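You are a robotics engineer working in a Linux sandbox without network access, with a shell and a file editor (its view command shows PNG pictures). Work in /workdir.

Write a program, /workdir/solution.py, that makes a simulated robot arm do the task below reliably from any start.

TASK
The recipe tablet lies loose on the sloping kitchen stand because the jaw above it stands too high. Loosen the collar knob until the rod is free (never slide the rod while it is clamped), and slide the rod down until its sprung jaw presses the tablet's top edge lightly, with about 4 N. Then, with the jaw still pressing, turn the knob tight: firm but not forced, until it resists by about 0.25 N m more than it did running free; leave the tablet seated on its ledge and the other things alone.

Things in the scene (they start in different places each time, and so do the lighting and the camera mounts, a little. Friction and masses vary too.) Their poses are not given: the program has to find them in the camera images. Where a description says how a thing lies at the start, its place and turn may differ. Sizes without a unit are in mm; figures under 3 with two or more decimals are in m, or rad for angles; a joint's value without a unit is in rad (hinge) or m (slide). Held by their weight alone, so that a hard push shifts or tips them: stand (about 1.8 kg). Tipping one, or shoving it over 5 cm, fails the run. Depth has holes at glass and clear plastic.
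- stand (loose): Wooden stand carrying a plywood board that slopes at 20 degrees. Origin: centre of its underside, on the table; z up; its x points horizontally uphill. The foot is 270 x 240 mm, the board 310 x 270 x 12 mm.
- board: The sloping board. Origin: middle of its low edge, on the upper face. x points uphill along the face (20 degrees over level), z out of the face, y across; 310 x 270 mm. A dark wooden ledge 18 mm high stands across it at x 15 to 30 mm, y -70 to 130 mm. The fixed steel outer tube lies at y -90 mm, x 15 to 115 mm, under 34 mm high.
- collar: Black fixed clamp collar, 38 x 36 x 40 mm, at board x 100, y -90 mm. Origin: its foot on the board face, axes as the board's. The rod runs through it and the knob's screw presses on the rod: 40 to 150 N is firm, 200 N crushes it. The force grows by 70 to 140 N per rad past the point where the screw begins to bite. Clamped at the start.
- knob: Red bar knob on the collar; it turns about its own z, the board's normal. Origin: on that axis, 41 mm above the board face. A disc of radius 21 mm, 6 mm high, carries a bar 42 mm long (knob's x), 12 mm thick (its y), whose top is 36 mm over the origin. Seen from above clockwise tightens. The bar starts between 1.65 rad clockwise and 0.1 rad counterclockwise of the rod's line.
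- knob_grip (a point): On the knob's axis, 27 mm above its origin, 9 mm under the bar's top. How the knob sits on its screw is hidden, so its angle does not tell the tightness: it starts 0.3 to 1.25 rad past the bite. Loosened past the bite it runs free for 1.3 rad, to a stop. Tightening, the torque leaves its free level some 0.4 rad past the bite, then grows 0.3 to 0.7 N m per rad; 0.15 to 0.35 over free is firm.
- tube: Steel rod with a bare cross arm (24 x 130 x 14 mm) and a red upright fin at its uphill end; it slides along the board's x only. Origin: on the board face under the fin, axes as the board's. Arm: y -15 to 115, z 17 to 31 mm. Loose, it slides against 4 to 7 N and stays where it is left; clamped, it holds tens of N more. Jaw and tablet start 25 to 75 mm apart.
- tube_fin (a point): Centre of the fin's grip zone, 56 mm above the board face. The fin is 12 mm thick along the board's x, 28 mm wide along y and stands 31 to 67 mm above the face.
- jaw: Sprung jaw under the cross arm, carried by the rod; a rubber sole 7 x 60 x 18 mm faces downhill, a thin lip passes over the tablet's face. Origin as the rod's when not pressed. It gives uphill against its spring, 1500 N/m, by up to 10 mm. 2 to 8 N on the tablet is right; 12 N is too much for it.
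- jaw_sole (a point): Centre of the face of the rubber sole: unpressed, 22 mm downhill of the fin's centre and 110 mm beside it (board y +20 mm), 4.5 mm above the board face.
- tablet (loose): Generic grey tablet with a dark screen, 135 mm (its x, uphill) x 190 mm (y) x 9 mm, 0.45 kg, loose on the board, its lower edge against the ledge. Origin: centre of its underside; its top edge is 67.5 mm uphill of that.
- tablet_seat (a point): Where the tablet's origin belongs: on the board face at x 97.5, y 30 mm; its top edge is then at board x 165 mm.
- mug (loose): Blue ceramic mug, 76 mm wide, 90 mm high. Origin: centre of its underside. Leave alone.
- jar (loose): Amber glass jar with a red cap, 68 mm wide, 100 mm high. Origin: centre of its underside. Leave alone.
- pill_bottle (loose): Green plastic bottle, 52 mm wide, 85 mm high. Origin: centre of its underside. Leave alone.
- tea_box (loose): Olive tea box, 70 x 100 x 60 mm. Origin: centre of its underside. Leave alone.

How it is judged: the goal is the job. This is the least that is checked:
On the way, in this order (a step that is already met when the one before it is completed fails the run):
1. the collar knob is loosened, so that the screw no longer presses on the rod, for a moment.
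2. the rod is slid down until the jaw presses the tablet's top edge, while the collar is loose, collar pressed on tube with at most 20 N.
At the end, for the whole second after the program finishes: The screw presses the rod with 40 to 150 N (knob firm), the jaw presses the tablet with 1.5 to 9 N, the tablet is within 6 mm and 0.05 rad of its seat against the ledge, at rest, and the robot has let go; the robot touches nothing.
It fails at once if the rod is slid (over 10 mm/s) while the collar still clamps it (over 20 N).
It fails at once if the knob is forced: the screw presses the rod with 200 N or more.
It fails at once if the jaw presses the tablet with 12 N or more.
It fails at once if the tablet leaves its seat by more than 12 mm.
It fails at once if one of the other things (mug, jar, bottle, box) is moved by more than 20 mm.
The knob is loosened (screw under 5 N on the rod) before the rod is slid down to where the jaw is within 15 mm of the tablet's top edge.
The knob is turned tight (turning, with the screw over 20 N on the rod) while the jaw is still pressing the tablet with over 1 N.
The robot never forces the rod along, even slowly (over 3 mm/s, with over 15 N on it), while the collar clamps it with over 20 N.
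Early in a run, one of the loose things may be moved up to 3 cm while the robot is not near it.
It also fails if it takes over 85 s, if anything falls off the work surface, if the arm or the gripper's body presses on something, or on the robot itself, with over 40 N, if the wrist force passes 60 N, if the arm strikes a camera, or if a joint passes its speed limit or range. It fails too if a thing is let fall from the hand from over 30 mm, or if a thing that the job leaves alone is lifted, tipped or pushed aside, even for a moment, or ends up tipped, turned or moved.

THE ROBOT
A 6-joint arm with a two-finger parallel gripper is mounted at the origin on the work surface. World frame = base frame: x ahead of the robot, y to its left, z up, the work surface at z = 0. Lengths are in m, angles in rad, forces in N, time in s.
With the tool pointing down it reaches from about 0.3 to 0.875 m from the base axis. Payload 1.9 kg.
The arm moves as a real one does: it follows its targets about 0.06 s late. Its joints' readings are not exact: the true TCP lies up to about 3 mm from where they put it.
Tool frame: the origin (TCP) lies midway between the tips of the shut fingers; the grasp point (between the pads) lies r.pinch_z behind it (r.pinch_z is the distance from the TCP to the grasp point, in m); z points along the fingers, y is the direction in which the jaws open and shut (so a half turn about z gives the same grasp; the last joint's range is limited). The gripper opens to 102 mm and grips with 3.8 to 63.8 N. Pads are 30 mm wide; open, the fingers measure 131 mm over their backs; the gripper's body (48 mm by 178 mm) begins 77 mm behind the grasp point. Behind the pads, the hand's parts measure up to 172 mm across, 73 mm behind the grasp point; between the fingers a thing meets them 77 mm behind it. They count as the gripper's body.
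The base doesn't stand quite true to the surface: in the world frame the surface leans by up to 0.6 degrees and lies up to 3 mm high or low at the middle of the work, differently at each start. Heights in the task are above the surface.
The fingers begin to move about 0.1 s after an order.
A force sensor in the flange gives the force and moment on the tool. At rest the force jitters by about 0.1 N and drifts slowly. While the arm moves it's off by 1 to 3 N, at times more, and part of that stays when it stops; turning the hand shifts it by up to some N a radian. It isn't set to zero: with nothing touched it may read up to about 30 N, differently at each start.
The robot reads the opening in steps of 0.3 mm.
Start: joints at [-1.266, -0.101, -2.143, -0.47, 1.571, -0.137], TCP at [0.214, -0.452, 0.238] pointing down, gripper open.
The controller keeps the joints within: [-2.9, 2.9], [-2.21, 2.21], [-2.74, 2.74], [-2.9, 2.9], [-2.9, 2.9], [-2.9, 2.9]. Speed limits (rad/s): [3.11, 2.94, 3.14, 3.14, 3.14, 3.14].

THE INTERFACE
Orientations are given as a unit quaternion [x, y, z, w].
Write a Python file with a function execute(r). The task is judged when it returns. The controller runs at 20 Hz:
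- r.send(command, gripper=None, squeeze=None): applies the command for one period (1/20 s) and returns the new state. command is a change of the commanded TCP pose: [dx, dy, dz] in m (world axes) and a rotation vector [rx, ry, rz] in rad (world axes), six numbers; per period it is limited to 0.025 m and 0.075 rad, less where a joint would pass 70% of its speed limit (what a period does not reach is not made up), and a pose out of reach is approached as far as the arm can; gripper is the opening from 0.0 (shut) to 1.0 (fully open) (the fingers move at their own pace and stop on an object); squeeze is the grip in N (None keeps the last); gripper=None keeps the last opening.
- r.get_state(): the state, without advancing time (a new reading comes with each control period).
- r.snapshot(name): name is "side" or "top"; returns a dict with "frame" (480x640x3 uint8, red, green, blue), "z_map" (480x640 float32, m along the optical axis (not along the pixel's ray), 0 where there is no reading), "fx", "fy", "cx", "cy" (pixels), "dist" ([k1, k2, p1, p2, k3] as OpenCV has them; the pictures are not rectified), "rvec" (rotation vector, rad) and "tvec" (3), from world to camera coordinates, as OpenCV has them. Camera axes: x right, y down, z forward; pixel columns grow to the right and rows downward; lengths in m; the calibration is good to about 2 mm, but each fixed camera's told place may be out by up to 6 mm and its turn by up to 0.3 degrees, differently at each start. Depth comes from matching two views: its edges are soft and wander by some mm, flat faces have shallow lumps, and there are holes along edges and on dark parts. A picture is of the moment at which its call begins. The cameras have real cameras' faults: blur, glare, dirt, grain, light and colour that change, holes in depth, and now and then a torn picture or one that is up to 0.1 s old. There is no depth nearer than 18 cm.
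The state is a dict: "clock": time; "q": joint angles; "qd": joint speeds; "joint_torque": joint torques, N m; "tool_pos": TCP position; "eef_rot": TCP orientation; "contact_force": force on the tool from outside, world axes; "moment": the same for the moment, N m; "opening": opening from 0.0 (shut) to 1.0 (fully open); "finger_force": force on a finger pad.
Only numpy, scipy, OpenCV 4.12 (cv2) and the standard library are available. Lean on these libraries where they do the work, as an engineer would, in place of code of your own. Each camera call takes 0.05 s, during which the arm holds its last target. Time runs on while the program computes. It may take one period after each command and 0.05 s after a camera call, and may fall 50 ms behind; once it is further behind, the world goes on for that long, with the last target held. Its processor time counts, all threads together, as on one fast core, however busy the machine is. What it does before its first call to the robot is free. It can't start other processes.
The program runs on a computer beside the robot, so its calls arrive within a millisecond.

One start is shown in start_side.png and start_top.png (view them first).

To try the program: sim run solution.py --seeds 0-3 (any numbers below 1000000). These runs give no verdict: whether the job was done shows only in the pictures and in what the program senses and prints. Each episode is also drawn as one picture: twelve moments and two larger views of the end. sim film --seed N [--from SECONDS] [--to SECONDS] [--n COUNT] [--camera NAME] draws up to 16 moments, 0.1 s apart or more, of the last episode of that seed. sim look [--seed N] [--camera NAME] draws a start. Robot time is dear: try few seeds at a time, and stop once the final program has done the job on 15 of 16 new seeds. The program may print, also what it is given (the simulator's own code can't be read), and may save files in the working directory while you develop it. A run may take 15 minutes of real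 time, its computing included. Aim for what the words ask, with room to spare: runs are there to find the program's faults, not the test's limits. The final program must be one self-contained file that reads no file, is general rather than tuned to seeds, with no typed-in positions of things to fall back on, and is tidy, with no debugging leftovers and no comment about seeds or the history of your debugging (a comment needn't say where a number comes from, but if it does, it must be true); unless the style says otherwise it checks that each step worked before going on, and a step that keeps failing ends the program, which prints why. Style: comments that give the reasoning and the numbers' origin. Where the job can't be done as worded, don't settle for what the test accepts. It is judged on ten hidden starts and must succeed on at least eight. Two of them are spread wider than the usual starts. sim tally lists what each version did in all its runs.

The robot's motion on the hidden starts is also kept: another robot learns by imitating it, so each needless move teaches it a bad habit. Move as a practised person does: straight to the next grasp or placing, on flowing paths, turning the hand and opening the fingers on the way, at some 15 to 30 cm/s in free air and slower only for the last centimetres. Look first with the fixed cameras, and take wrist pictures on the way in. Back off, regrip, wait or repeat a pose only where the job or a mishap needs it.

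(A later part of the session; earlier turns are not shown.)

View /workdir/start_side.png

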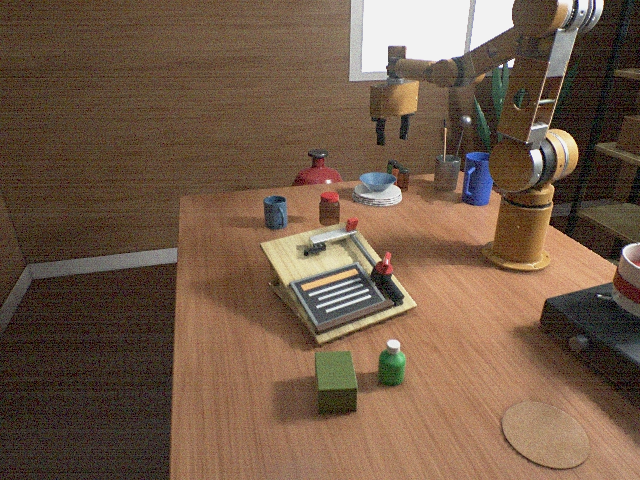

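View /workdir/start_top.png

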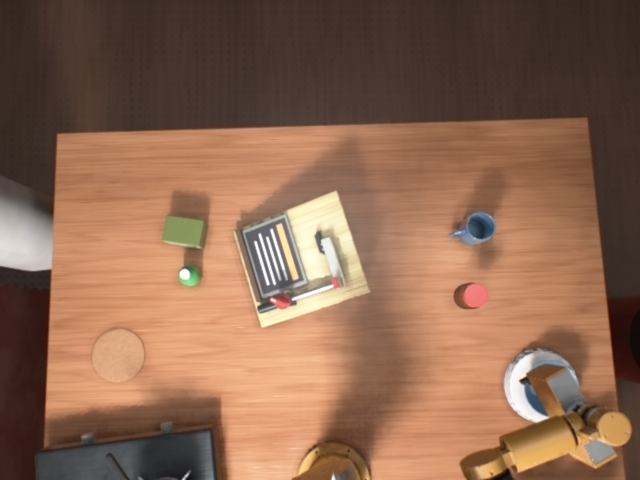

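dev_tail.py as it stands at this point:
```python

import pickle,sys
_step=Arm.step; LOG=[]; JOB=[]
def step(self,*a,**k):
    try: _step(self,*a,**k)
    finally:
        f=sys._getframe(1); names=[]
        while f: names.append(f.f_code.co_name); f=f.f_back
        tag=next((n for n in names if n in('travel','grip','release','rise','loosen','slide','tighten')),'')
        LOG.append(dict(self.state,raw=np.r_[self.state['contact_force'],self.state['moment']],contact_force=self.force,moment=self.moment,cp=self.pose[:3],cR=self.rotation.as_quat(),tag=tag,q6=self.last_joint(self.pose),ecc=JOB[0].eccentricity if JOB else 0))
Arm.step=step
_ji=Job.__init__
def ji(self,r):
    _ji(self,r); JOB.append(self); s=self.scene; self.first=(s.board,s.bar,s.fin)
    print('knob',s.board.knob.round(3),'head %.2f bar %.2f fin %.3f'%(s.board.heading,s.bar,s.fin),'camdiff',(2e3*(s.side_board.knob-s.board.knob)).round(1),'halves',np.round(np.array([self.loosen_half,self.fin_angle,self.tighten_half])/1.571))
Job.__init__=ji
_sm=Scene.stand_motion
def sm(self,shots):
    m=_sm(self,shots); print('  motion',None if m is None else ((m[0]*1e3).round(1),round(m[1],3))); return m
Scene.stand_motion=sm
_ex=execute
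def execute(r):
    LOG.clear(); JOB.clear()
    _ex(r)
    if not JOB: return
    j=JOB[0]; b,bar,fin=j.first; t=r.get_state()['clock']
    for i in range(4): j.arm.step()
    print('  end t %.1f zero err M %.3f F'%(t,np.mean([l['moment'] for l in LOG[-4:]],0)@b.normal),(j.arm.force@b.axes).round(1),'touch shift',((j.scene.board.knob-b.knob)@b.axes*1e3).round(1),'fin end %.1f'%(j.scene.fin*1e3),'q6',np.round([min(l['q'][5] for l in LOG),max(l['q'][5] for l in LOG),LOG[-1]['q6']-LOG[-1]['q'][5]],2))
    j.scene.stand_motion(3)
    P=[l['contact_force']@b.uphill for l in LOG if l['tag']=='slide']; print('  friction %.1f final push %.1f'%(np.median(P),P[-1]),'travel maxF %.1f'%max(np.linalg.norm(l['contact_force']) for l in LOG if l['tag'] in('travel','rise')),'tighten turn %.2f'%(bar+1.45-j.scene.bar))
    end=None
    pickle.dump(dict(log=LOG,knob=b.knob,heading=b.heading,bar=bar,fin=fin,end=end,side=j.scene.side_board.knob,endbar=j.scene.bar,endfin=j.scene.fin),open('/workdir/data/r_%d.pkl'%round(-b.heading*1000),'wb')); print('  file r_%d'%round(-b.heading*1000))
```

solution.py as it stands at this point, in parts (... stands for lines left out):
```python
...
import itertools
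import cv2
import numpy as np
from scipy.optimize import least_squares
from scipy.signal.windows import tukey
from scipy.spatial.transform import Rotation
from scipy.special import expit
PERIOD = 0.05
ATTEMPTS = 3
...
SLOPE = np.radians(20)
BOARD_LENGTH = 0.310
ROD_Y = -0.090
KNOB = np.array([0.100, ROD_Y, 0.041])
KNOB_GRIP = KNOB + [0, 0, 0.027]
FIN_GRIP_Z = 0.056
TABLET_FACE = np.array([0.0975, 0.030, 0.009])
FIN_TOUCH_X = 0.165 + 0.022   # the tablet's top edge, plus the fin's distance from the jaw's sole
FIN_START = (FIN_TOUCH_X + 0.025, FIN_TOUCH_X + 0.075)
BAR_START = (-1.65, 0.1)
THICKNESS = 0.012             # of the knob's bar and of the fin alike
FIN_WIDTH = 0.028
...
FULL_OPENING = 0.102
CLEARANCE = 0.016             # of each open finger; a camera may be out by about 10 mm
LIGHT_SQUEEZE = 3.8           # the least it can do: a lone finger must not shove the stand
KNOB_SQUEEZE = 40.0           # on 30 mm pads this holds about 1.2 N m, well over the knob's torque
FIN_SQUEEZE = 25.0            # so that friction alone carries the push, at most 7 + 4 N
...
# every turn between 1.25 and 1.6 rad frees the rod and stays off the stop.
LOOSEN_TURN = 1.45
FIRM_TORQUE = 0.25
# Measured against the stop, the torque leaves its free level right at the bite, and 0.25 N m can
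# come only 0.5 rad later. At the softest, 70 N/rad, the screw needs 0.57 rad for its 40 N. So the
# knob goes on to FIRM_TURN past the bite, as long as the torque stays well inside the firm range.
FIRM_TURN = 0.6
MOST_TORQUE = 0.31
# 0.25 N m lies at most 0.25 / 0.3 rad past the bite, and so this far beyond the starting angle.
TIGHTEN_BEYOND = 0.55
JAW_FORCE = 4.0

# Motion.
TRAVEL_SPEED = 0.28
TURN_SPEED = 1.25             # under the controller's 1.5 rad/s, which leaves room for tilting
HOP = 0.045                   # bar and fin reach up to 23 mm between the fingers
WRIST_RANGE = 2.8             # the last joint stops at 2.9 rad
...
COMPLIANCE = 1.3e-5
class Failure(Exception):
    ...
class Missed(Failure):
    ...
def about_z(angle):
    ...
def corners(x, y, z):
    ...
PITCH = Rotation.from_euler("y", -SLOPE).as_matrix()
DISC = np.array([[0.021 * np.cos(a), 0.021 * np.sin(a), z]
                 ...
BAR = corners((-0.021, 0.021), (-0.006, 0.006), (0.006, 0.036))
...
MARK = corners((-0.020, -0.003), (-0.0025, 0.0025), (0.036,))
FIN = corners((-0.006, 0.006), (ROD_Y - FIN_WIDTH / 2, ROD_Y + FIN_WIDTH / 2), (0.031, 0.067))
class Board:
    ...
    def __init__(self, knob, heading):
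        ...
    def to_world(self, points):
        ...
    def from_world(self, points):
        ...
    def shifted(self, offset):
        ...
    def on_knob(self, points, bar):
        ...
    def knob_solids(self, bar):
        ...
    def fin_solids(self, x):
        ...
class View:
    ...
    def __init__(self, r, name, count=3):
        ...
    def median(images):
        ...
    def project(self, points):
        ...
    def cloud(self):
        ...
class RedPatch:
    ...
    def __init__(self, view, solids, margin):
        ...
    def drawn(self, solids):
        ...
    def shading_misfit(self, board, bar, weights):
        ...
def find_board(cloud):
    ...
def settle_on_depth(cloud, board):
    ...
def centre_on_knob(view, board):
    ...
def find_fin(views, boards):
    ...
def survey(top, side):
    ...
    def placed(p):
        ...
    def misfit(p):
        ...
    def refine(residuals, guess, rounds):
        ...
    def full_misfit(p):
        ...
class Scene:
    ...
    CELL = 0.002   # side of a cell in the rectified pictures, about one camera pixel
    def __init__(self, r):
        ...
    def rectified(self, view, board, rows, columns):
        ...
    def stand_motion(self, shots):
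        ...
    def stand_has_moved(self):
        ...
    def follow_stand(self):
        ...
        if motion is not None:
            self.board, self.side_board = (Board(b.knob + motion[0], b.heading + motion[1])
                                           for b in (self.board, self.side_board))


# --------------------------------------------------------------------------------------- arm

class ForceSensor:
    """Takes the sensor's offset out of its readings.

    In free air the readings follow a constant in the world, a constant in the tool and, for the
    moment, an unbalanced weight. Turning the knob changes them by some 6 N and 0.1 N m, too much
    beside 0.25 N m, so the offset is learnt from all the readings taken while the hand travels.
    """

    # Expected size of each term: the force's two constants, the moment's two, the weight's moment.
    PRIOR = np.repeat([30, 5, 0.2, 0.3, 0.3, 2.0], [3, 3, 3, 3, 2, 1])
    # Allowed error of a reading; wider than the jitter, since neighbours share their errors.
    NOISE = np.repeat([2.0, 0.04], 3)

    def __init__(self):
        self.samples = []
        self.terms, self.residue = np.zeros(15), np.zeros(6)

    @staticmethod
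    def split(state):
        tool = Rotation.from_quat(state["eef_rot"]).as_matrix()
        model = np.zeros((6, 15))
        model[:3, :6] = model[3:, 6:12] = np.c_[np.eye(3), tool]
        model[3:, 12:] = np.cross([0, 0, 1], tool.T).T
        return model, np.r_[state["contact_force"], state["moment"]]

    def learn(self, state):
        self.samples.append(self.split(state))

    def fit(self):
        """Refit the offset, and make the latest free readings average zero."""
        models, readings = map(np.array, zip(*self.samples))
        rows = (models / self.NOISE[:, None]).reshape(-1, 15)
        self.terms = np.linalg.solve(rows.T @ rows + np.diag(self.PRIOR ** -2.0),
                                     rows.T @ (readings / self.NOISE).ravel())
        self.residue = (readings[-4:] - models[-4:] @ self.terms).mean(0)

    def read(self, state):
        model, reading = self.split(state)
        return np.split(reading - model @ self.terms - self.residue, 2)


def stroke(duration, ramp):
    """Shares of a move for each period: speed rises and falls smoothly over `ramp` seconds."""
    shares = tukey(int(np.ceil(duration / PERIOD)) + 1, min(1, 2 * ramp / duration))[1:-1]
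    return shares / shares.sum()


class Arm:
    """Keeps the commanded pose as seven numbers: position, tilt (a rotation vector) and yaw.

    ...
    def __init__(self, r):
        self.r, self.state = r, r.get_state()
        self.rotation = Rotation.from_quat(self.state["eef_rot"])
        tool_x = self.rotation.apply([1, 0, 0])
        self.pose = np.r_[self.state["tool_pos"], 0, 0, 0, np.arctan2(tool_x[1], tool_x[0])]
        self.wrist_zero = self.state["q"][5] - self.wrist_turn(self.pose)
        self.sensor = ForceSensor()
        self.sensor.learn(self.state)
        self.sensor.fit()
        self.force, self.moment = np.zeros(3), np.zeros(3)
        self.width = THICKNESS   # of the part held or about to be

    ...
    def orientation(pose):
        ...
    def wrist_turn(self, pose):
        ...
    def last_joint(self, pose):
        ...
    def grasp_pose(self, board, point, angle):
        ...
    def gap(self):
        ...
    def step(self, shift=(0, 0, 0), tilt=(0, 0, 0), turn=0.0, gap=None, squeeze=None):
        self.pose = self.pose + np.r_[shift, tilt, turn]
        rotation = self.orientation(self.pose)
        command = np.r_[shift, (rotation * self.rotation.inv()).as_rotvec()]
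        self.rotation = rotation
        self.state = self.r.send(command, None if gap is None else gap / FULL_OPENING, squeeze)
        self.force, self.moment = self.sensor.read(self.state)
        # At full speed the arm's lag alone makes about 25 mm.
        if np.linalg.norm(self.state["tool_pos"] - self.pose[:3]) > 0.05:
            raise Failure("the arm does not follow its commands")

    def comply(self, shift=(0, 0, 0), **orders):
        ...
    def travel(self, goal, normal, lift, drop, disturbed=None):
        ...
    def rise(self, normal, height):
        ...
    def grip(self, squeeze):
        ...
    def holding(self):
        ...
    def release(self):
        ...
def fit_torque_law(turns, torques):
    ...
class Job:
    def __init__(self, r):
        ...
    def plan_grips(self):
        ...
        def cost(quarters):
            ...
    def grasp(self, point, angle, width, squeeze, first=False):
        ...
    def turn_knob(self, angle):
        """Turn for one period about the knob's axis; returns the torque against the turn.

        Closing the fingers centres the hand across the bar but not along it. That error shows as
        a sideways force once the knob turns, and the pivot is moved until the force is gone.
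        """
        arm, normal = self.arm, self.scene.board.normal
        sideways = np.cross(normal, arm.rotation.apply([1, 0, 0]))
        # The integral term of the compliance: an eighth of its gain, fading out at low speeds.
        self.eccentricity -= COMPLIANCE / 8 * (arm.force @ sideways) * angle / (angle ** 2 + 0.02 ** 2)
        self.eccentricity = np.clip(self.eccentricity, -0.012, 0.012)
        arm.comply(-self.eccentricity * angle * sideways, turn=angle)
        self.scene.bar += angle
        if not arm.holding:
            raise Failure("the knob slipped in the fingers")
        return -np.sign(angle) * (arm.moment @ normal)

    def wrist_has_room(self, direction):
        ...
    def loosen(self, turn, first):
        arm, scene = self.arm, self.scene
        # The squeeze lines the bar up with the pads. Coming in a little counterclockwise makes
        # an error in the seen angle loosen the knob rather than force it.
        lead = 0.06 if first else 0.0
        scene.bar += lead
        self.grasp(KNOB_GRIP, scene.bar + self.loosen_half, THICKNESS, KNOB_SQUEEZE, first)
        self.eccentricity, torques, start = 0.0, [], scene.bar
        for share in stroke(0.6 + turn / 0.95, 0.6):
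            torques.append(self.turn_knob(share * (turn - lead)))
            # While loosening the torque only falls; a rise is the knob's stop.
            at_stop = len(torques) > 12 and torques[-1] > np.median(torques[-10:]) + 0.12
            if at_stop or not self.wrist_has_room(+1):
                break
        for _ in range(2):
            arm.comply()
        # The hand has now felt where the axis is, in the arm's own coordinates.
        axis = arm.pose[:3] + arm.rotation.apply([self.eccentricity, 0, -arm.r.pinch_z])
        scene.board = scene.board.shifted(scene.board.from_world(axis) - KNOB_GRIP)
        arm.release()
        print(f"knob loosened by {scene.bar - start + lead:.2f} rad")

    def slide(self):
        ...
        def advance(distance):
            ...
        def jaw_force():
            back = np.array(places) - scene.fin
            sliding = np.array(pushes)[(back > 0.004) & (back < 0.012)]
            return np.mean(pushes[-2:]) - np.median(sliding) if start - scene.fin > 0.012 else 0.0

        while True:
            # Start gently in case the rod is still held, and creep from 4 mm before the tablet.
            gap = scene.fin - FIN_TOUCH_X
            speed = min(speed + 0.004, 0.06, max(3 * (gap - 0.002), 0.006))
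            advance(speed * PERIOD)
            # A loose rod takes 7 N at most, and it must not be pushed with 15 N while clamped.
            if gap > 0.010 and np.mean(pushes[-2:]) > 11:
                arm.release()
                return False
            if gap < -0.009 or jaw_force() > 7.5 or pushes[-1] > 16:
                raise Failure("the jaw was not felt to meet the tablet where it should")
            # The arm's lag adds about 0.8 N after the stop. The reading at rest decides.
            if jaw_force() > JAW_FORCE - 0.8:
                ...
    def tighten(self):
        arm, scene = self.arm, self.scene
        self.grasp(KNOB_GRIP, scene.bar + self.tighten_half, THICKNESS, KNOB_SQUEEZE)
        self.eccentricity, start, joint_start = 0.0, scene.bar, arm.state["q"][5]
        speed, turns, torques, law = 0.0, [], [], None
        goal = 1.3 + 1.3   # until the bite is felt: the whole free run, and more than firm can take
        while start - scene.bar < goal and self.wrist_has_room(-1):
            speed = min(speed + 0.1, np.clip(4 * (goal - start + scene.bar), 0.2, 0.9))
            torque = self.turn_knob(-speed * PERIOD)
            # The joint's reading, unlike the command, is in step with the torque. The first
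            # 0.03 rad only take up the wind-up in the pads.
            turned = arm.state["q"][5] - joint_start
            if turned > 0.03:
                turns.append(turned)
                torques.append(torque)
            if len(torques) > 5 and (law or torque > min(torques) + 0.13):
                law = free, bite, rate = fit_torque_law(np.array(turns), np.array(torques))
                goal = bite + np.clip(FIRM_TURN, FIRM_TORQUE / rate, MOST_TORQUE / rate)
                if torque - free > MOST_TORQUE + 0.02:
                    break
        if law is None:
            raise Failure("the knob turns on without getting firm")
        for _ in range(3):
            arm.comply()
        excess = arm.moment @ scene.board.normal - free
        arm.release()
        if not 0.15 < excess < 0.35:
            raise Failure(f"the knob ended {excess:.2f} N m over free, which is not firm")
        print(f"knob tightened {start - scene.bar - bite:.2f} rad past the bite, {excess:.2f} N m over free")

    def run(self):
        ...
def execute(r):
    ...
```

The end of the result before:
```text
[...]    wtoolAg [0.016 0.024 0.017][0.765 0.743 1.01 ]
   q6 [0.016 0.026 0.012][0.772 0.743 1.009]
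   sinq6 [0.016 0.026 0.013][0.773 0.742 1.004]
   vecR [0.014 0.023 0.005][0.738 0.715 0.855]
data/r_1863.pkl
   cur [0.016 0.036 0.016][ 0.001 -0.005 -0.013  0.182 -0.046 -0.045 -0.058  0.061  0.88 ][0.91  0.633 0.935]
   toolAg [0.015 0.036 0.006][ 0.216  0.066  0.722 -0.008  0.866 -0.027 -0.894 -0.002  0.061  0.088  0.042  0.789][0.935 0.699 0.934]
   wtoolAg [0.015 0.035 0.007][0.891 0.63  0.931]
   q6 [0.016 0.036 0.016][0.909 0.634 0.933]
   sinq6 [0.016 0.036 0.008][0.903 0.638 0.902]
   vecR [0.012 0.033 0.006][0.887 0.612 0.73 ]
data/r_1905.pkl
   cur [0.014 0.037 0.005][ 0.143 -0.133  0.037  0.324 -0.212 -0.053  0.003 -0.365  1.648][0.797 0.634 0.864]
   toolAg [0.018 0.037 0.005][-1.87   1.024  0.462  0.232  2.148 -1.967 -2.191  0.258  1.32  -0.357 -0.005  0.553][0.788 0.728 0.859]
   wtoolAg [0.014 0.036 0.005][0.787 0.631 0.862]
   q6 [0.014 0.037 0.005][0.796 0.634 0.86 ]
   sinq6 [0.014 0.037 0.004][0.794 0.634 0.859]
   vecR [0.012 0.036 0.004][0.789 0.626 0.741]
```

```bash
cd /workdir; cat > an4.py <<'E'
import pickle,glob,cv2
from solution import *
np.set_printoptions(precision=3,suppress=True,linewidth=200)
ims=[]
for fn in sorted(glob.glob('data/r_*.pkl'))+sorted(glob.glob('data/exp_*.pkl')):
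    d=pickle.load(open(fn,'rb')); b=Board(d['knob'],d['heading'])
    L=[l for l in d['log'] if l['tag'] in('travel','rise','','app','air','down','tofin','back')+(('tight',) if '126.' in fn else ())]
    R=Rotation.from_quat([l['eef_rot'] for l in L]).as_matrix(); M=np.array([l['moment'] if 'exp' in fn else l['raw'][3:] for l in L]); q=np.array([l['q'] for l in L]); t=np.array([l['clock'] for l in L])
    y=(M*R[:,:,2]).sum(1); yaw=np.unwrap(np.arctan2(R[:,1,0],R[:,0,0])); one=np.ones_like(y); q6=q[:,5]; z=R[:,:2,2]
    print(fn,'range %.2f'%np.ptp(y))
    for name,A in dict(g=np.c_[one,z,R[:,2,:2]],q6=np.c_[one,z,np.sin(q6),np.cos(q6)],yaw=np.c_[one,z,np.sin(yaw),np.cos(yaw)],yawg=np.c_[one,z,np.sin(yaw),np.cos(yaw),R[:,2,:2]],q6g=np.c_[one,z,np.sin(q6),np.cos(q6),R[:,2,:2]],q6q=np.c_[one,z,q6,q6**2,R[:,2,:2]],yaw2=np.c_[one,z,np.sin(2*yaw),np.cos(2*yaw),R[:,2,:2]]).items():
        w=np.linalg.lstsq(A,y,rcond=1e-4)[0]; print('  ',name,'%.4f'%(y-A@w).std(),w)
E
python3 an4.py
```

```text
data/r_1262.pkl range 0.18
   g 0.0094 [ 0.018 -0.622 -0.224  0.264  0.17 ]
   q6 0.0198 [-0.044 -0.014  0.031 -0.029  0.085]
   yaw 0.0092 [-0.045 -0.33  -0.22  -0.028  0.086]
   yawg 0.0051 [ 0.024 -0.195  0.134  0.072  0.105  0.158 -0.157]
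   q6g 0.0050 [ 0.031 -0.471  0.097 -0.1   -0.038  0.329  0.274]
   q6q 0.0049 [-0.017 -0.487  0.161 -0.163 -0.04   0.3    0.29 ]
   yaw2 0.0062 [-0.043 -0.583 -0.489 -0.04  -0.023  0.449  0.306]
data/r_1517.pkl range 0.07
   g 0.0044 [-0.037  0.094 -0.122 -0.049 -0.01 ]
   q6 0.0044 [-0.048  0.08  -0.134 -0.024  0.002]
   yaw 0.0038 [-0.002  0.081  0.048  0.042  0.005]
   yawg 0.0036 [ 0.039 -0.037  0.171  0.071 -0.026  0.082  0.091]
   q6g 0.0040 [-0.028  0.07  -0.066 -0.019 -0.013 -0.03   0.054]
   q6q 0.0041 [-0.042  0.071 -0.07  -0.023 -0.002 -0.032  0.049]
   yaw2 0.0041 [-0.025  0.207 -0.323  0.034 -0.02   0.239 -0.204]
data/r_1665.pkl range 0.56
   g 0.0134 [ 0.488 -1.253  0.761  0.618  0.979]
   q6 0.0298 [0.451 1.415 0.211 0.341 0.131]
   yaw 0.0082 [ 0.165 -0.345  0.002 -0.154  0.386]
   yawg 0.0082 [ 0.179 -0.459  0.067 -0.133  0.393  0.048 -0.007]
   q6g 0.0080 [ 0.372 -1.747  0.814 -0.183  0.072  0.849  1.303]
   q6q 0.0079 [ 0.449 -1.683  0.749 -0.157 -0.066  0.829  1.212]
   yaw2 0.0098 [ 0.639 -1.758 -0.159  0.294 -0.105  2.498  0.011]
data/r_1712.pkl range 0.99
   g 0.0625 [ 0.274 -3.452  2.699  0.318 -0.807]
   q6 0.0574 [ 0.68  -5.906  3.207  0.409 -0.345]
   yaw 0.0270 [-0.011 -1.805  0.664 -0.442 -0.185]
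   yawg 0.0099 [-0.204  0.031 -0.244 -0.684 -0.141 -0.643 -0.13 ]
   q6g 0.0277 [ 0.251 -0.828  1.548  0.521  0.196 -0.06  -1.685]
   q6q 0.0279 [ 0.492 -0.794  1.404  0.828  0.216  0.001 -1.562]
   yaw2 0.0515 [ 0.145 -2.275 -0.153  0.09  -0.337  3.574 -0.582]
data/r_1862.pkl range 0.18
   g 0.0091 [-0.072  0.657 -0.519 -0.085  0.288]
   q6 0.0123 [-0.205  1.283 -0.82  -0.092  0.125]
   yaw 0.0056 [-0.044  0.398 -0.129  0.087  0.092]
   yawg 0.0051 [0.014 0.095 0.135 0.125 0.041 0.075 0.178]
   q6g 0.0060 [-0.094  0.186 -0.309 -0.082 -0.002 -0.014  0.362]
   q6q 0.0061 [-0.1    0.201 -0.295 -0.117 -0.037 -0.021  0.353]
   yaw2 0.0078 [-0.109  0.318 -0.503 -0.032 -0.003 -0.158  0.424]
data/r_1863.pkl range 0.10
   g 0.0071 [-0.074  0.114 -0.198  0.082  0.044]
   q6 0.0092 [-0.084  0.202 -0.252  0.028  0.005]
   yaw 0.0072 [-0.106  0.166 -0.311 -0.032  0.007]
   yawg 0.0061 [0.046 0.005 0.197 0.133 0.032 0.481 0.065]
   q6g 0.0065 [-0.096  0.152 -0.279 -0.019  0.023  0.166 -0.002]
   q6q 0.0070 [-0.074  0.113 -0.186 -0.003  0.001  0.093  0.059]
   yaw2 0.0067 [-0.074  0.148 -0.211 -0.003  0.001  0.08   0.04 ]
data/r_1905.pkl range 0.26
   g 0.0044 [-0.098  0.024 -0.128 -0.361 -0.004]
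   q6 0.0111 [-0.142  0.228 -0.341 -0.106  0.045]
   yaw 0.0046 [-0.001 -0.01   0.179  0.116  0.038]
   yawg 0.0042 [-0.09   0.056 -0.116  0.018  0.027 -0.283 -0.062]
   q6g 0.0042 [-0.095  0.052 -0.13  -0.01  -0.002 -0.335  0.012]
   q6q 0.0042 [-0.096  0.067 -0.107 -0.     0.003 -0.373  0.026]
   yaw2 0.0043 [-0.095  0.057 -0.133  0.001  0.002 -0.36  -0.008]
data/exp_126.pkl range 0.19
   g 0.0123 [ 0.03  -0.156  0.057  0.156  0.175]
   q6 0.0078 [-0.044  0.084 -0.066  0.033  0.073]
   yaw 0.0104 [-0.019 -0.05  -0.015 -0.011  0.077]
   yawg 0.0051 [-0.009 -0.025  0.036  0.026  0.086  0.103 -0.068]
   q6g 0.0066 [-0.092  0.262 -0.138  0.056  0.123 -0.108 -0.127]
   q6q 0.0103 [ 0.025 -0.023 -0.008  0.013 -0.006  0.118  0.077]
   yaw2 0.0112 [ 0.035 -0.127  0.07   0.009 -0.007  0.176  0.149]
data/exp_191.pkl range 0.13
   g 0.0039 [-0.095 -0.037 -0.129 -0.378 -0.034]
   q6 0.0066 [-0.17   0.247 -0.316 -0.063  0.06 ]
   yaw 0.0040 [0.014 0.224 0.102 0.133 0.028]
   yawg 0.0038 [-0.25   0.023 -0.659 -0.082  0.193 -0.451 -0.672]
   q6g 0.0039 [-0.077  0.177 -0.14  -0.012 -0.019 -0.369  0.038]
   q6q 0.0039 [-0.097  0.116 -0.146 -0.011  0.006 -0.356  0.013]
   yaw2 0.0039 [-0.079 -0.06   0.059  0.021  0.001 -0.294  0.125]
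```

```bash
cd /workdir; cat > an5.py <<'E'
import pickle,glob,cv2
from solution import *
np.set_printoptions(precision=3,suppress=True,linewidth=200)
D=[]
for fn in sorted(glob.glob('data/r_*.pkl')):
    d=pickle.load(open(fn,'rb')); L=d['log']; tag=np.array([l['tag'] for l in L])
    R=Rotation.from_quat([l['eef_rot'] for l in L]).as_matrix(); y=-(np.array([l['raw'][3:] for l in L])*R[:,:,2]).sum(1)
    D.append((tag,np.c_[np.ones(len(y)),R.reshape(-1,9),tag=='loosen'],y))
for prior in(0.1,0.3,1):
  for wl in(0,0.3,1):
    E=[];E2=[]
    for tag,A,y in D:
        i=np.nonzero(tag=='tighten')[0][0]; n=np.arange(len(y)); il=np.nonzero(tag=='loosen')[0][0]
        w=((tag=='travel')&(n<i))*1.+wl*((tag=='loosen')&(n>il+8)); w/=0.02
        def fit(w): 
            B=A*w[:,None]; return y-A@np.linalg.solve(B.T@B+np.eye(11)/prior**2,B.T@(y*w))
        e=fit(w); s=np.nonzero((tag=='travel')&(n<i))[0][-5:]; E.append(e[tag=='rise'].mean()-e[s].mean())
        e=fit(w*(n<il)); E2.append(e[(tag=='travel')&(n>il)][:4].mean()-e[(tag=='travel')&(n<il)][-4:].mean())
    print(prior,wl,np.array(E),np.array(E2))
E
python3 an5.py
```

```text
0.1 0 [ 0.001  0.    -0.011 -0.008  0.003  0.003  0.004] [-0.07  -0.012  0.069  0.183 -0.012 -0.071  0.044]
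0.1 0.3 [ 0.003  0.003 -0.006 -0.008  0.003  0.002  0.004] [-0.07  -0.012  0.069  0.183 -0.012 -0.071  0.044]
0.1 1 [ 0.011  0.018  0.017 -0.005  0.006 -0.002  0.002] [-0.07  -0.012  0.069  0.183 -0.012 -0.071  0.044]
0.3 0 [ 0.004  0.001 -0.011 -0.     0.002  0.002  0.005] [-0.067 -0.023  0.048  0.171 -0.035 -0.063  0.032]
0.3 0.3 [ 0.005  0.005  0.007 -0.     0.002  0.002  0.005] [-0.067 -0.023  0.048  0.171 -0.035 -0.063  0.032]
0.3 1 [ 0.014  0.023  0.027 -0.001  0.005 -0.003  0.002] [-0.067 -0.023  0.048  0.171 -0.035 -0.063  0.032]
1 0 [ 0.004  0.002 -0.021  0.002  0.001  0.002  0.005] [-0.058 -0.027 -0.047  0.144 -0.073 -0.018 -0.043]
1 0.3 [0.006 0.006 0.019 0.002 0.001 0.001 0.005] [-0.058 -0.027 -0.047  0.144 -0.073 -0.018 -0.043]
1 1 [ 0.015  0.023  0.029  0.     0.005 -0.004  0.002] [-0.058 -0.027 -0.047  0.144 -0.073 -0.018 -0.043]
```

```bash
cd /workdir; python3 - <<'E'
s=open('solution.py').read()
def rep(a,b):
    global s
    assert s.count(a)==1,a
    s=s.replace(a,b)
def between(a,b,new):
    global s
    i=s.index(a); j=s.index(b,i); s=s[:i]+new+s[j:]
between("class ForceSensor:","def stroke(",'''class ForceSensor:
    """The force on the hand and the torque about its fingers, less the sensor's offset.

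    Turning the hand shifts the offset by up to some 6 N and 0.5 N m a radian, far too much beside
    0.25 N m. In free air the force follows a constant in the world plus one in the tool, and the
    torque is linear in the tool's rotation matrix. Both are learnt while the hand travels.
    """

    # Expected size of the terms: the force's two constants, the torque's constant and its nine.
    PRIOR = np.repeat([30, 5, 1, 0.3], [3, 3, 1, 9])
    # Allowed error of a reading; wider than the jitter, since neighbours share their errors.
    NOISE = np.array([2.0, 2.0, 2.0, 0.02])

    def __init__(self):
        self.samples = []
        self.terms, self.residue = np.zeros(16), np.zeros(4)

    @staticmethod
    def split(state):
        tool = Rotation.from_quat(state["eef_rot"]).as_matrix()
        model = np.zeros((4, 16))
        model[:3, :6] = np.c_[np.eye(3), tool]
        model[3, 6:] = np.r_[1, tool.ravel()]
        return model, np.r_[state["contact_force"], -tool[:, 2] @ state["moment"]]

    def learn(self, state):
        self.samples.append(self.split(state))

    def fit(self):
        """Refit the offset, and make the latest free readings average zero."""
        models, readings = map(np.array, zip(*self.samples))
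        rows = (models / self.NOISE[:, None]).reshape(-1, 16)
        self.terms = np.linalg.solve(rows.T @ rows + np.diag(self.PRIOR ** -2.0),
                                     rows.T @ (readings / self.NOISE).ravel())
        self.residue = (readings[-4:] - models[-4:] @ self.terms).mean(0)

    def read(self, state):
        """(force in world axes, torque on the hand, counterclockwise seen from above)."""
        model, reading = self.split(state)
        net = reading - model @ self.terms - self.residue
        return net[:3], net[3]


''')
rep("self.force, self.moment = np.zeros(3), np.zeros(3)","self.force, self.torque = np.zeros(3), 0.0")
rep("self.force, self.moment = self.sensor","self.force, self.torque = self.sensor")
rep("-np.sign(angle) * (arm.moment @ normal)","-np.sign(angle) * arm.torque")
rep("excess = arm.moment @ scene.board.normal - free","excess = arm.torque - free")
rep('''            # While loosening the torque only falls; a rise is the knob's stop.
            at_stop = len(torques) > 12 and torques[-1] > np.median(torques[-10:]) + 0.12''','''            # Once the knob is moving, only its stop makes the torque jump.
            at_stop = len(torques) > 8 and torques[-1] > torques[-4] + 0.15''')
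open('solution.py','w').write(s)
d=open('dev_tail.py').read()
d=d.replace("moment=self.moment","moment=-self.torque*self.rotation.apply([0,0,1])").replace("'/workdir/data/r_%d.pkl'%round(-b.heading*1000)","'/workdir/data/r_%d.pkl'%round(-b.heading*10000)").replace("'  file r_%d'%round(-b.heading*1000)","'  file r_%d'%round(-b.heading*10000)")
d=d.replace("    self.first","    self.first")
d=d.replace("    _ji(self,r); JOB","    _ji(self,r); JOB")
open('dev_tail.py','w').write(d)
E
cat solution.py dev_tail.py > dev.py; sim run dev.py --seeds 5-6 | grep -v -e drawn -e printed;  sim run dev.py --seeds 8-13 | grep -v -e drawn -e printed
```

```text
seed 5: ran (19.67 s, 0.28 s of it while the program computed)
  peaks (forces smoothed over 0.04 s; joint_speed as a share of its limit): {'wrist_N': 10.45, 'joint_speed': 0.35}
    knob [0.536 0.171 0.091] head -1.71 bar -0.24 fin 0.214 camdiff [ 3.  -0.3  6.6] halves [2. 2. 2.]
      motion (array([ 0.2,  0.1, -0. ]), np.float64(-0.001))
    knob loosened by 1.45 rad
    rod slid 30 mm, jaw presses with 3.7 N
    knob tightened 0.61 rad past the bite, 0.31 N m over free
      end t 18.0 zero err M 0.011 F [-0.1 -0.7  0.4] touch shift [ 2.6 -0.3  0.4] fin end 183.8 q6 [-2.29 -0.14 -0.06]
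      motion (array([ 0.5,  0.3, -0. ]), np.float64(-0.003))
      friction 5.2 final push 8.7 travel maxF 4.0 tighten turn 1.71
      file r_17117
seed 6: ran (18.2 s, 0.25 s of it while the program computed)
  peaks (forces smoothed over 0.04 s; joint_speed as a share of its limit): {'wrist_N': 9.54, 'joint_speed': 0.29}
    knob [0.44  0.148 0.097] head -1.66 bar -1.47 fin 0.247 camdiff [-1.2  7.7  1.4] halves [2. 2. 2.]
      motion (array([-0.3, -0.1,  0. ]), np.float64(-0.0))
    knob loosened by 1.45 rad
    rod slid 62 mm, jaw presses with 3.8 N
    knob tightened 0.60 rad past the bite, 0.30 N m over free
      end t 16.6 zero err M -0.001 F [0.3 0.8 0.3] touch shift [1.1 2.1 0.2] fin end 184.6 q6 [-1.41  0.35 -0.04]
      motion (array([-0.5, -0.3,  0. ]), np.float64(0.001))
      friction 5.6 final push 9.3 travel maxF 3.7 tighten turn 0.94
      file r_16650
2 run
seed 8: ran (17.94 s, 0.24 s of it while the program computed)
  peaks (forces smoothed over 0.04 s; joint_speed as a share of its limit): {'wrist_N': 12.93, 'joint_speed': 0.29}
    knob [0.495 0.14  0.094] head -1.37 bar -0.94 fin 0.218 camdiff [-2.6 -2.9  6.8] halves [2. 2. 2.]
      motion (array([-0.1, -0. , -0. ]), np.float64(-0.0))
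    knob loosened by 1.45 rad
    rod slid 33 mm, jaw presses with 3.7 N
    knob tightened 0.60 rad past the bite, 0.30 N m over free
      end t 16.3 zero err M -0.005 F [-0.8 -0.3  0.5] touch shift [-4.4  3.1 -0.5] fin end 184.6 q6 [-1.96 -0.14 -0.03]
      motion (array([-0.6,  0.4, -0. ]), np.float64(-0.009))
      friction 5.3 final push 8.9 travel maxF 4.9 tighten turn 1.34
      file r_13732
seed 9: ran (17.86 s, 0.26 s of it while the program computed)
  peaks (forces smoothed over 0.04 s; joint_speed as a share of its limit): {'wrist_N': 10.7, 'joint_speed': 0.29}
    knob [ 0.571 -0.017  0.091] head -1.37 bar -0.85 fin 0.213 camdiff [ -3.5  -3.9 -15.4] halves [2. 2. 2.]
      motion (array([0.4, 0.1, 0. ]), np.float64(-0.002))
    knob loosened by 1.45 rad
    rod slid 30 mm, jaw presses with 3.7 N
    knob tightened 0.60 rad past the bite, 0.30 N m over free
      end t 16.2 zero err M 0.011 F [-0.2 -0.3  0.7] touch shift [ 3.4 -2.1  2. ] fin end 183.0 q6 [-2.39 -0.14 -0.01]
      motion (array([0.3, 0.2, 0. ]), np.float64(-0.002))
      friction 5.7 final push 9.2 travel maxF 4.1 tighten turn 1.23
      file r_13660
seed 10: ran (18.65 s, 0.25 s of it while the program computed)
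  peaks (forces smoothed over 0.04 s; joint_speed as a share of its limit): {'wrist_N': 17.61, 'joint_speed': 0.35}
    knob [0.491 0.146 0.092] head -1.81 bar -0.06 fin 0.234 camdiff [5.  0.2 8.1] halves [0. 1. 0.]
      motion (array([-0.1, -0. , -0. ]), np.float64(0.0))
    knob loosened by 1.45 rad
    rod slid 49 mm, jaw presses with 3.6 N
    knob tightened 0.60 rad past the bite, 0.30 N m over free
      end t 17.0 zero err M -0.003 F [0.6 0.  0.3] touch shift [5.1 2.8 1.4] fin end 184.5 q6 [-0.14  2.54 -0.05]
      motion (array([-0.2, -0.4, -0. ]), np.float64(0.003))
      friction 5.3 final push 8.6 travel maxF 3.7 tighten turn 1.76
      file r_18119
seed 11: ran (19.87 s, 0.27 s of it while the program computed)
  peaks (forces smoothed over 0.04 s; joint_speed as a share of its limit): {'wrist_N': 8.99, 'joint_speed': 0.33}
    knob [0.51  0.217 0.092] head -1.90 bar -0.74 fin 0.259 camdiff [16.   2.4  5.2] halves [2. 2. 2.]
      motion (array([ 0.1,  0.1, -0. ]), np.float64(-0.0))
    knob loosened by 1.45 rad
    rod slid 75 mm, jaw presses with 3.8 N
    knob tightened 0.61 rad past the bite, 0.29 N m over free
      end t 18.2 zero err M 0.000 F [-0.3 -0.2  0. ] touch shift [0.4 1.8 0.6] fin end 183.4 q6 [-1.53  0.01 -0.06]
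      motion (array([ 0. , -0.4, -0. ]), np.float64(0.002))
      friction 5.3 final push 9.0 travel maxF 3.9 tighten turn 1.44
      file r_18959
seed 12: ran (19.77 s, 0.28 s of it while the program computed)
  peaks (forces smoothed over 0.04 s; joint_speed as a share of its limit): {'wrist_N': 9.25, 'joint_speed': 0.32}
    knob [0.54  0.263 0.095] head -1.80 bar -0.81 fin 0.259 camdiff [ 2.3 -4.6  1.9] halves [2. 2. 2.]
      motion (array([ 0.5, -0.1,  0. ]), np.float64(-0.001))
    knob loosened by 1.45 rad
    rod slid 73 mm, jaw presses with 4.0 N
    knob tightened 0.61 rad past the bite, 0.30 N m over free
      end t 18.1 zero err M 0.012 F [-0.1 -0.2 -0.1] touch shift [2.8 0.5 0.7] fin end 185.5 q6 [-1.51  0.2  -0.07]
      motion (array([0.7, 0.2, 0. ]), np.float64(-0.003))
      friction 5.8 final push 9.6 travel maxF 3.8 tighten turn 1.68
      file r_17980
seed 13: ran (19.47 s, 0.32 s of it while the program computed)
  peaks (forces smoothed over 0.04 s; joint_speed as a share of its limit): {'wrist_N': 8.6, 'joint_speed': 0.33}
    knob [0.478 0.149 0.097] head -1.74 bar -0.52 fin 0.259 camdiff [ -8.2 -11.3  -2.6] halves [2. 2. 2.]
      motion (array([ 0.5, -0.2,  0. ]), np.float64(0.001))
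    knob loosened by 1.45 rad
    rod slid 73 mm, jaw presses with 4.0 N
    knob tightened 0.61 rad past the bite, 0.31 N m over free
      end t 17.8 zero err M -0.012 F [-0.2 -0.4  0.3] touch shift [ 0.8 -0.4  0.7] fin end 185.9 q6 [-1.99 -0.14 -0.05]
      motion (array([0.8, 0.9, 0. ]), np.float64(-0.007))
      friction 5.9 final push 9.6 travel maxF 3.2 tighten turn 1.74
      file r_17357
6 run
```

```bash
cd /workdir; python3 - <<'E'
s=open('solution.py').read()
s=s.replace("MOST_TORQUE = 0.31","MOST_TORQUE = 0.28").replace("MOST_TORQUE + 0.02","MOST_TORQUE + 0.04").replace("adds about 0.8 N","adds about 0.5 N").replace("JAW_FORCE - 0.8","JAW_FORCE - 0.5")
open('solution.py','w').write(s)
import pickle,glob,numpy as np
for fn in sorted(glob.glob('data/r_?????.pkl')+['data/r_1262.pkl']):
    d=pickle.load(open(fn,'rb')); q=np.array([l['q'] for l in d['log']]); i=q[:,2].argmin()
    print(fn,d['knob'].round(2),q.min(0).round(2),q.max(0).round(2),d['log'][i]['clock'].__round__(1),d['log'][i]['tool_pos'].round(2))
E
cat > t_drag.py <<'E'

_init=Job.__init__
def init(self,r):
    _init(self,r); a,s=self.arm,self.scene; b=s.board; home=a.pose.copy()
    # shove the stand by its knob, then pretend not to know
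    self.grasp(KNOB_GRIP,s.bar+self.loosen_half,THICKNESS,KNOB_SQUEEZE)
    for sh in stroke(2.5,.5): a.step(sh*np.array([0.022,0.02,0])+[0,0,COMPLIANCE*a.force[2]])
    a.release(); g=a.pose.copy(); g[:3]=[0.35,-0.3,0.26]; a.travel(g,b.normal,0.08,0); self.lift=0
    t=Scene(r); print('true move',((t.board.knob-b.knob)*1e3).round(1),round(t.board.heading-b.heading,3),'bar',round(t.bar,2)); s.bar=t.bar
Job.__init__=init
E
cat > t_short.py <<'E'

_l=Job.loosen
def l(self,turn,first): _l(self,0.75 if first else turn,first)
Job.loosen=l
E
cat > t_stop.py <<'E'

_l=Job.loosen
def l(self,turn,first): _l(self,1.7,first)
Job.loosen=l
_s=Job.slide
def sl(self):
    ok=_s(self); a,b=self.arm,self.scene.board
    for i in range(160): a.step()
    for i in range(6): a.step(); a.sensor.learn(a.state)
    a.grip(FIN_SQUEEZE); P=[]
    for i in range(14):
        a.step(-0.00012*b.uphill); P.append(round(float(a.force@b.uphill),1))
    print('repush',P); a.release(); return ok
Job.slide=sl
E
for t in "drag 2" "short 1" "stop 0"; do set -- $t; cat solution.py t_$1.py dev_tail.py > dev_$1.py; sim run dev_$1.py --seeds $2 | grep -v -e printed; done
```

```text
data/r_1262.pkl [0.46 0.03 0.09] [-1.27 -0.52 -2.62 -1.16  1.23 -2.24] [ 0.16  0.18 -2.14 -0.47  1.57 -0.14] 2.0 [ 0.36 -0.14  0.21]
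data/r_13660.pkl [ 0.57 -0.02  0.09] [-1.27 -0.28 -2.44 -1.05  1.23 -2.39] [ 0.04  0.41 -2.06 -0.47  1.57 -0.14] 1.9 [ 0.39 -0.22  0.21]
data/r_13732.pkl [0.49 0.14 0.09] [-1.27 -0.53 -2.58 -0.93  1.22 -1.96] [ 0.37  0.29 -2.13 -0.47  1.57 -0.14] 2.0 [ 0.35 -0.13  0.21]
data/r_16650.pkl [0.44 0.15 0.1 ] [-1.27 -0.61 -2.58 -0.73  1.22 -1.41] [ 0.39  0.16 -2.14 -0.42  1.57  0.35] 2.0 [ 0.33 -0.14  0.22]
data/r_17117.pkl [0.54 0.17 0.09] [-1.27 -0.45 -2.5  -0.68  1.24 -2.29] [ 0.36  0.39 -1.84 -0.39  1.57 -0.14] 1.9 [ 0.35 -0.18  0.22]
data/r_17357.pkl [0.48 0.15 0.1 ] [-1.27 -0.52 -2.54 -0.69  1.23 -1.99] [ 0.36  0.24 -2.01 -0.39  1.57 -0.14] 2.0 [ 0.34 -0.16  0.22]
data/r_17980.pkl [0.54 0.26 0.1 ] [-1.27 -0.5  -2.5  -0.51  1.26 -1.51] [ 0.48  0.48 -1.62 -0.23  1.57  0.2 ] 2.0 [ 0.34 -0.16  0.22]
data/r_18119.pkl [0.49 0.15 0.09] [-1.27 -0.48 -2.51 -0.66  1.24 -0.14] [ 0.34  0.29 -1.96 -0.37  1.57  2.54] 1.9 [ 0.34 -0.18  0.22]
data/r_18959.pkl [0.51 0.22 0.09] [-1.27 -0.5  -2.5  -0.53  1.26 -1.53] [ 0.43  0.39 -1.76 -0.26  1.57  0.01] 1.9 [ 0.34 -0.17  0.22]
seed 2: ran (29.11 s, 0.56 s of it while the program computed)
  peaks (forces smoothed over 0.04 s; joint_speed as a share of its limit): {'wrist_N': 27.45, 'joint_speed': 0.34}
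    true move [18.6 16.2  0.4] -0.103 bar -0.39
    knob [0.552 0.047 0.094] head -1.86 bar -0.39 fin 0.225 camdiff [ 0.4  1.8 -7.5] halves [2. 2. 2.]
      motion (array([19.3, 16.1, -0. ]), np.float64(-0.104))
    try 1 at a grip broken off: the stand has been moved
      motion (array([19.4, 16.1, -0. ]), np.float64(-0.104))
    knob loosened by 1.45 rad
    rod slid 42 mm, jaw presses with 4.1 N
    knob tightened 0.60 rad past the bite, 0.28 N m over free
      end t 27.5 zero err M 0.004 F [ 0.1  0.1 -0.1] touch shift [-16.7  12.2   7.2] fin end 183.0 q6 [-2.09 -0.14 -0.06]
      motion (array([-0.3, -0.1,  0. ]), np.float64(0.001))
      friction 5.4 final push 9.1 travel maxF 3.7 tighten turn 1.61
      file r_18615
seed 2 drawn, picture: /workdir/pics/film_48_2.png
1 run
seed 1: ran (22.43 s, 0.23 s of it while the program computed)
  peaks (forces smoothed over 0.04 s; joint_speed as a share of its limit): {'wrist_N': 14.54, 'joint_speed': 0.34}
    knob [0.46  0.035 0.095] head -1.26 bar -0.99 fin 0.240 camdiff [  3.3 -10.1  -1.3] halves [2. 2. 2.]
      motion (array([ 0., -0.,  0.]), np.float64(0.0))
    knob loosened by 0.75 rad
    the rod is still held; loosening further
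    knob loosened by 0.50 rad
    rod slid 56 mm, jaw presses with 3.9 N
    knob tightened 0.58 rad past the bite, 0.27 N m over free
      end t 20.8 zero err M 0.001 F [0.2 0.4 0.1] touch shift [2.6 1.7 2.8] fin end 179.9 q6 [-2.07 -0.14  0.02]
      motion (array([-0.4,  1.1,  0. ]), np.float64(-0.008))
      friction 5.1 final push 8.8 travel maxF 3.3 tighten turn 0.61
      file r_12617
seed 1 drawn, picture: /workdir/pics/film_49_1.png
1 run
seed 0: ran (28.61 s, 0.26 s of it while the program computed)
  peaks (forces smoothed over 0.04 s; joint_speed as a share of its limit): {'wrist_N': 13.76, 'joint_speed': 0.37}
    knob [0.492 0.052 0.095] head -1.90 bar -0.07 fin 0.239 camdiff [ 1.3 -0.1 -4.3] halves [0. 1. 0.]
      motion (array([-0.1, -0. , -0. ]), np.float64(0.0))
    knob loosened by 1.66 rad
    rod slid 55 mm, jaw presses with 4.1 N
    repush [3.1, 3.5, 3.8, 4.1, 4.0, 4.1, 4.1, 4.2, 4.3, 4.9, 5.9, 6.5, 7.0, 8.4]
    knob tightened 0.61 rad past the bite, 0.26 N m over free
      end t 27.0 zero err M -0.037 F [ 0.4  0.5 -0.6] touch shift [0.3 0.8 1.6] fin end 183.8 q6 [-0.14  2.48 -0.04]
      motion (array([-0.5, -0.2, -0. ]), np.float64(0.003))
      friction 5.8 final push 9.5 travel maxF 3.4 tighten turn 1.76
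      file r_19043
seed 0 drawn, picture: /workdir/pics/film_50_0.png
1 run
```

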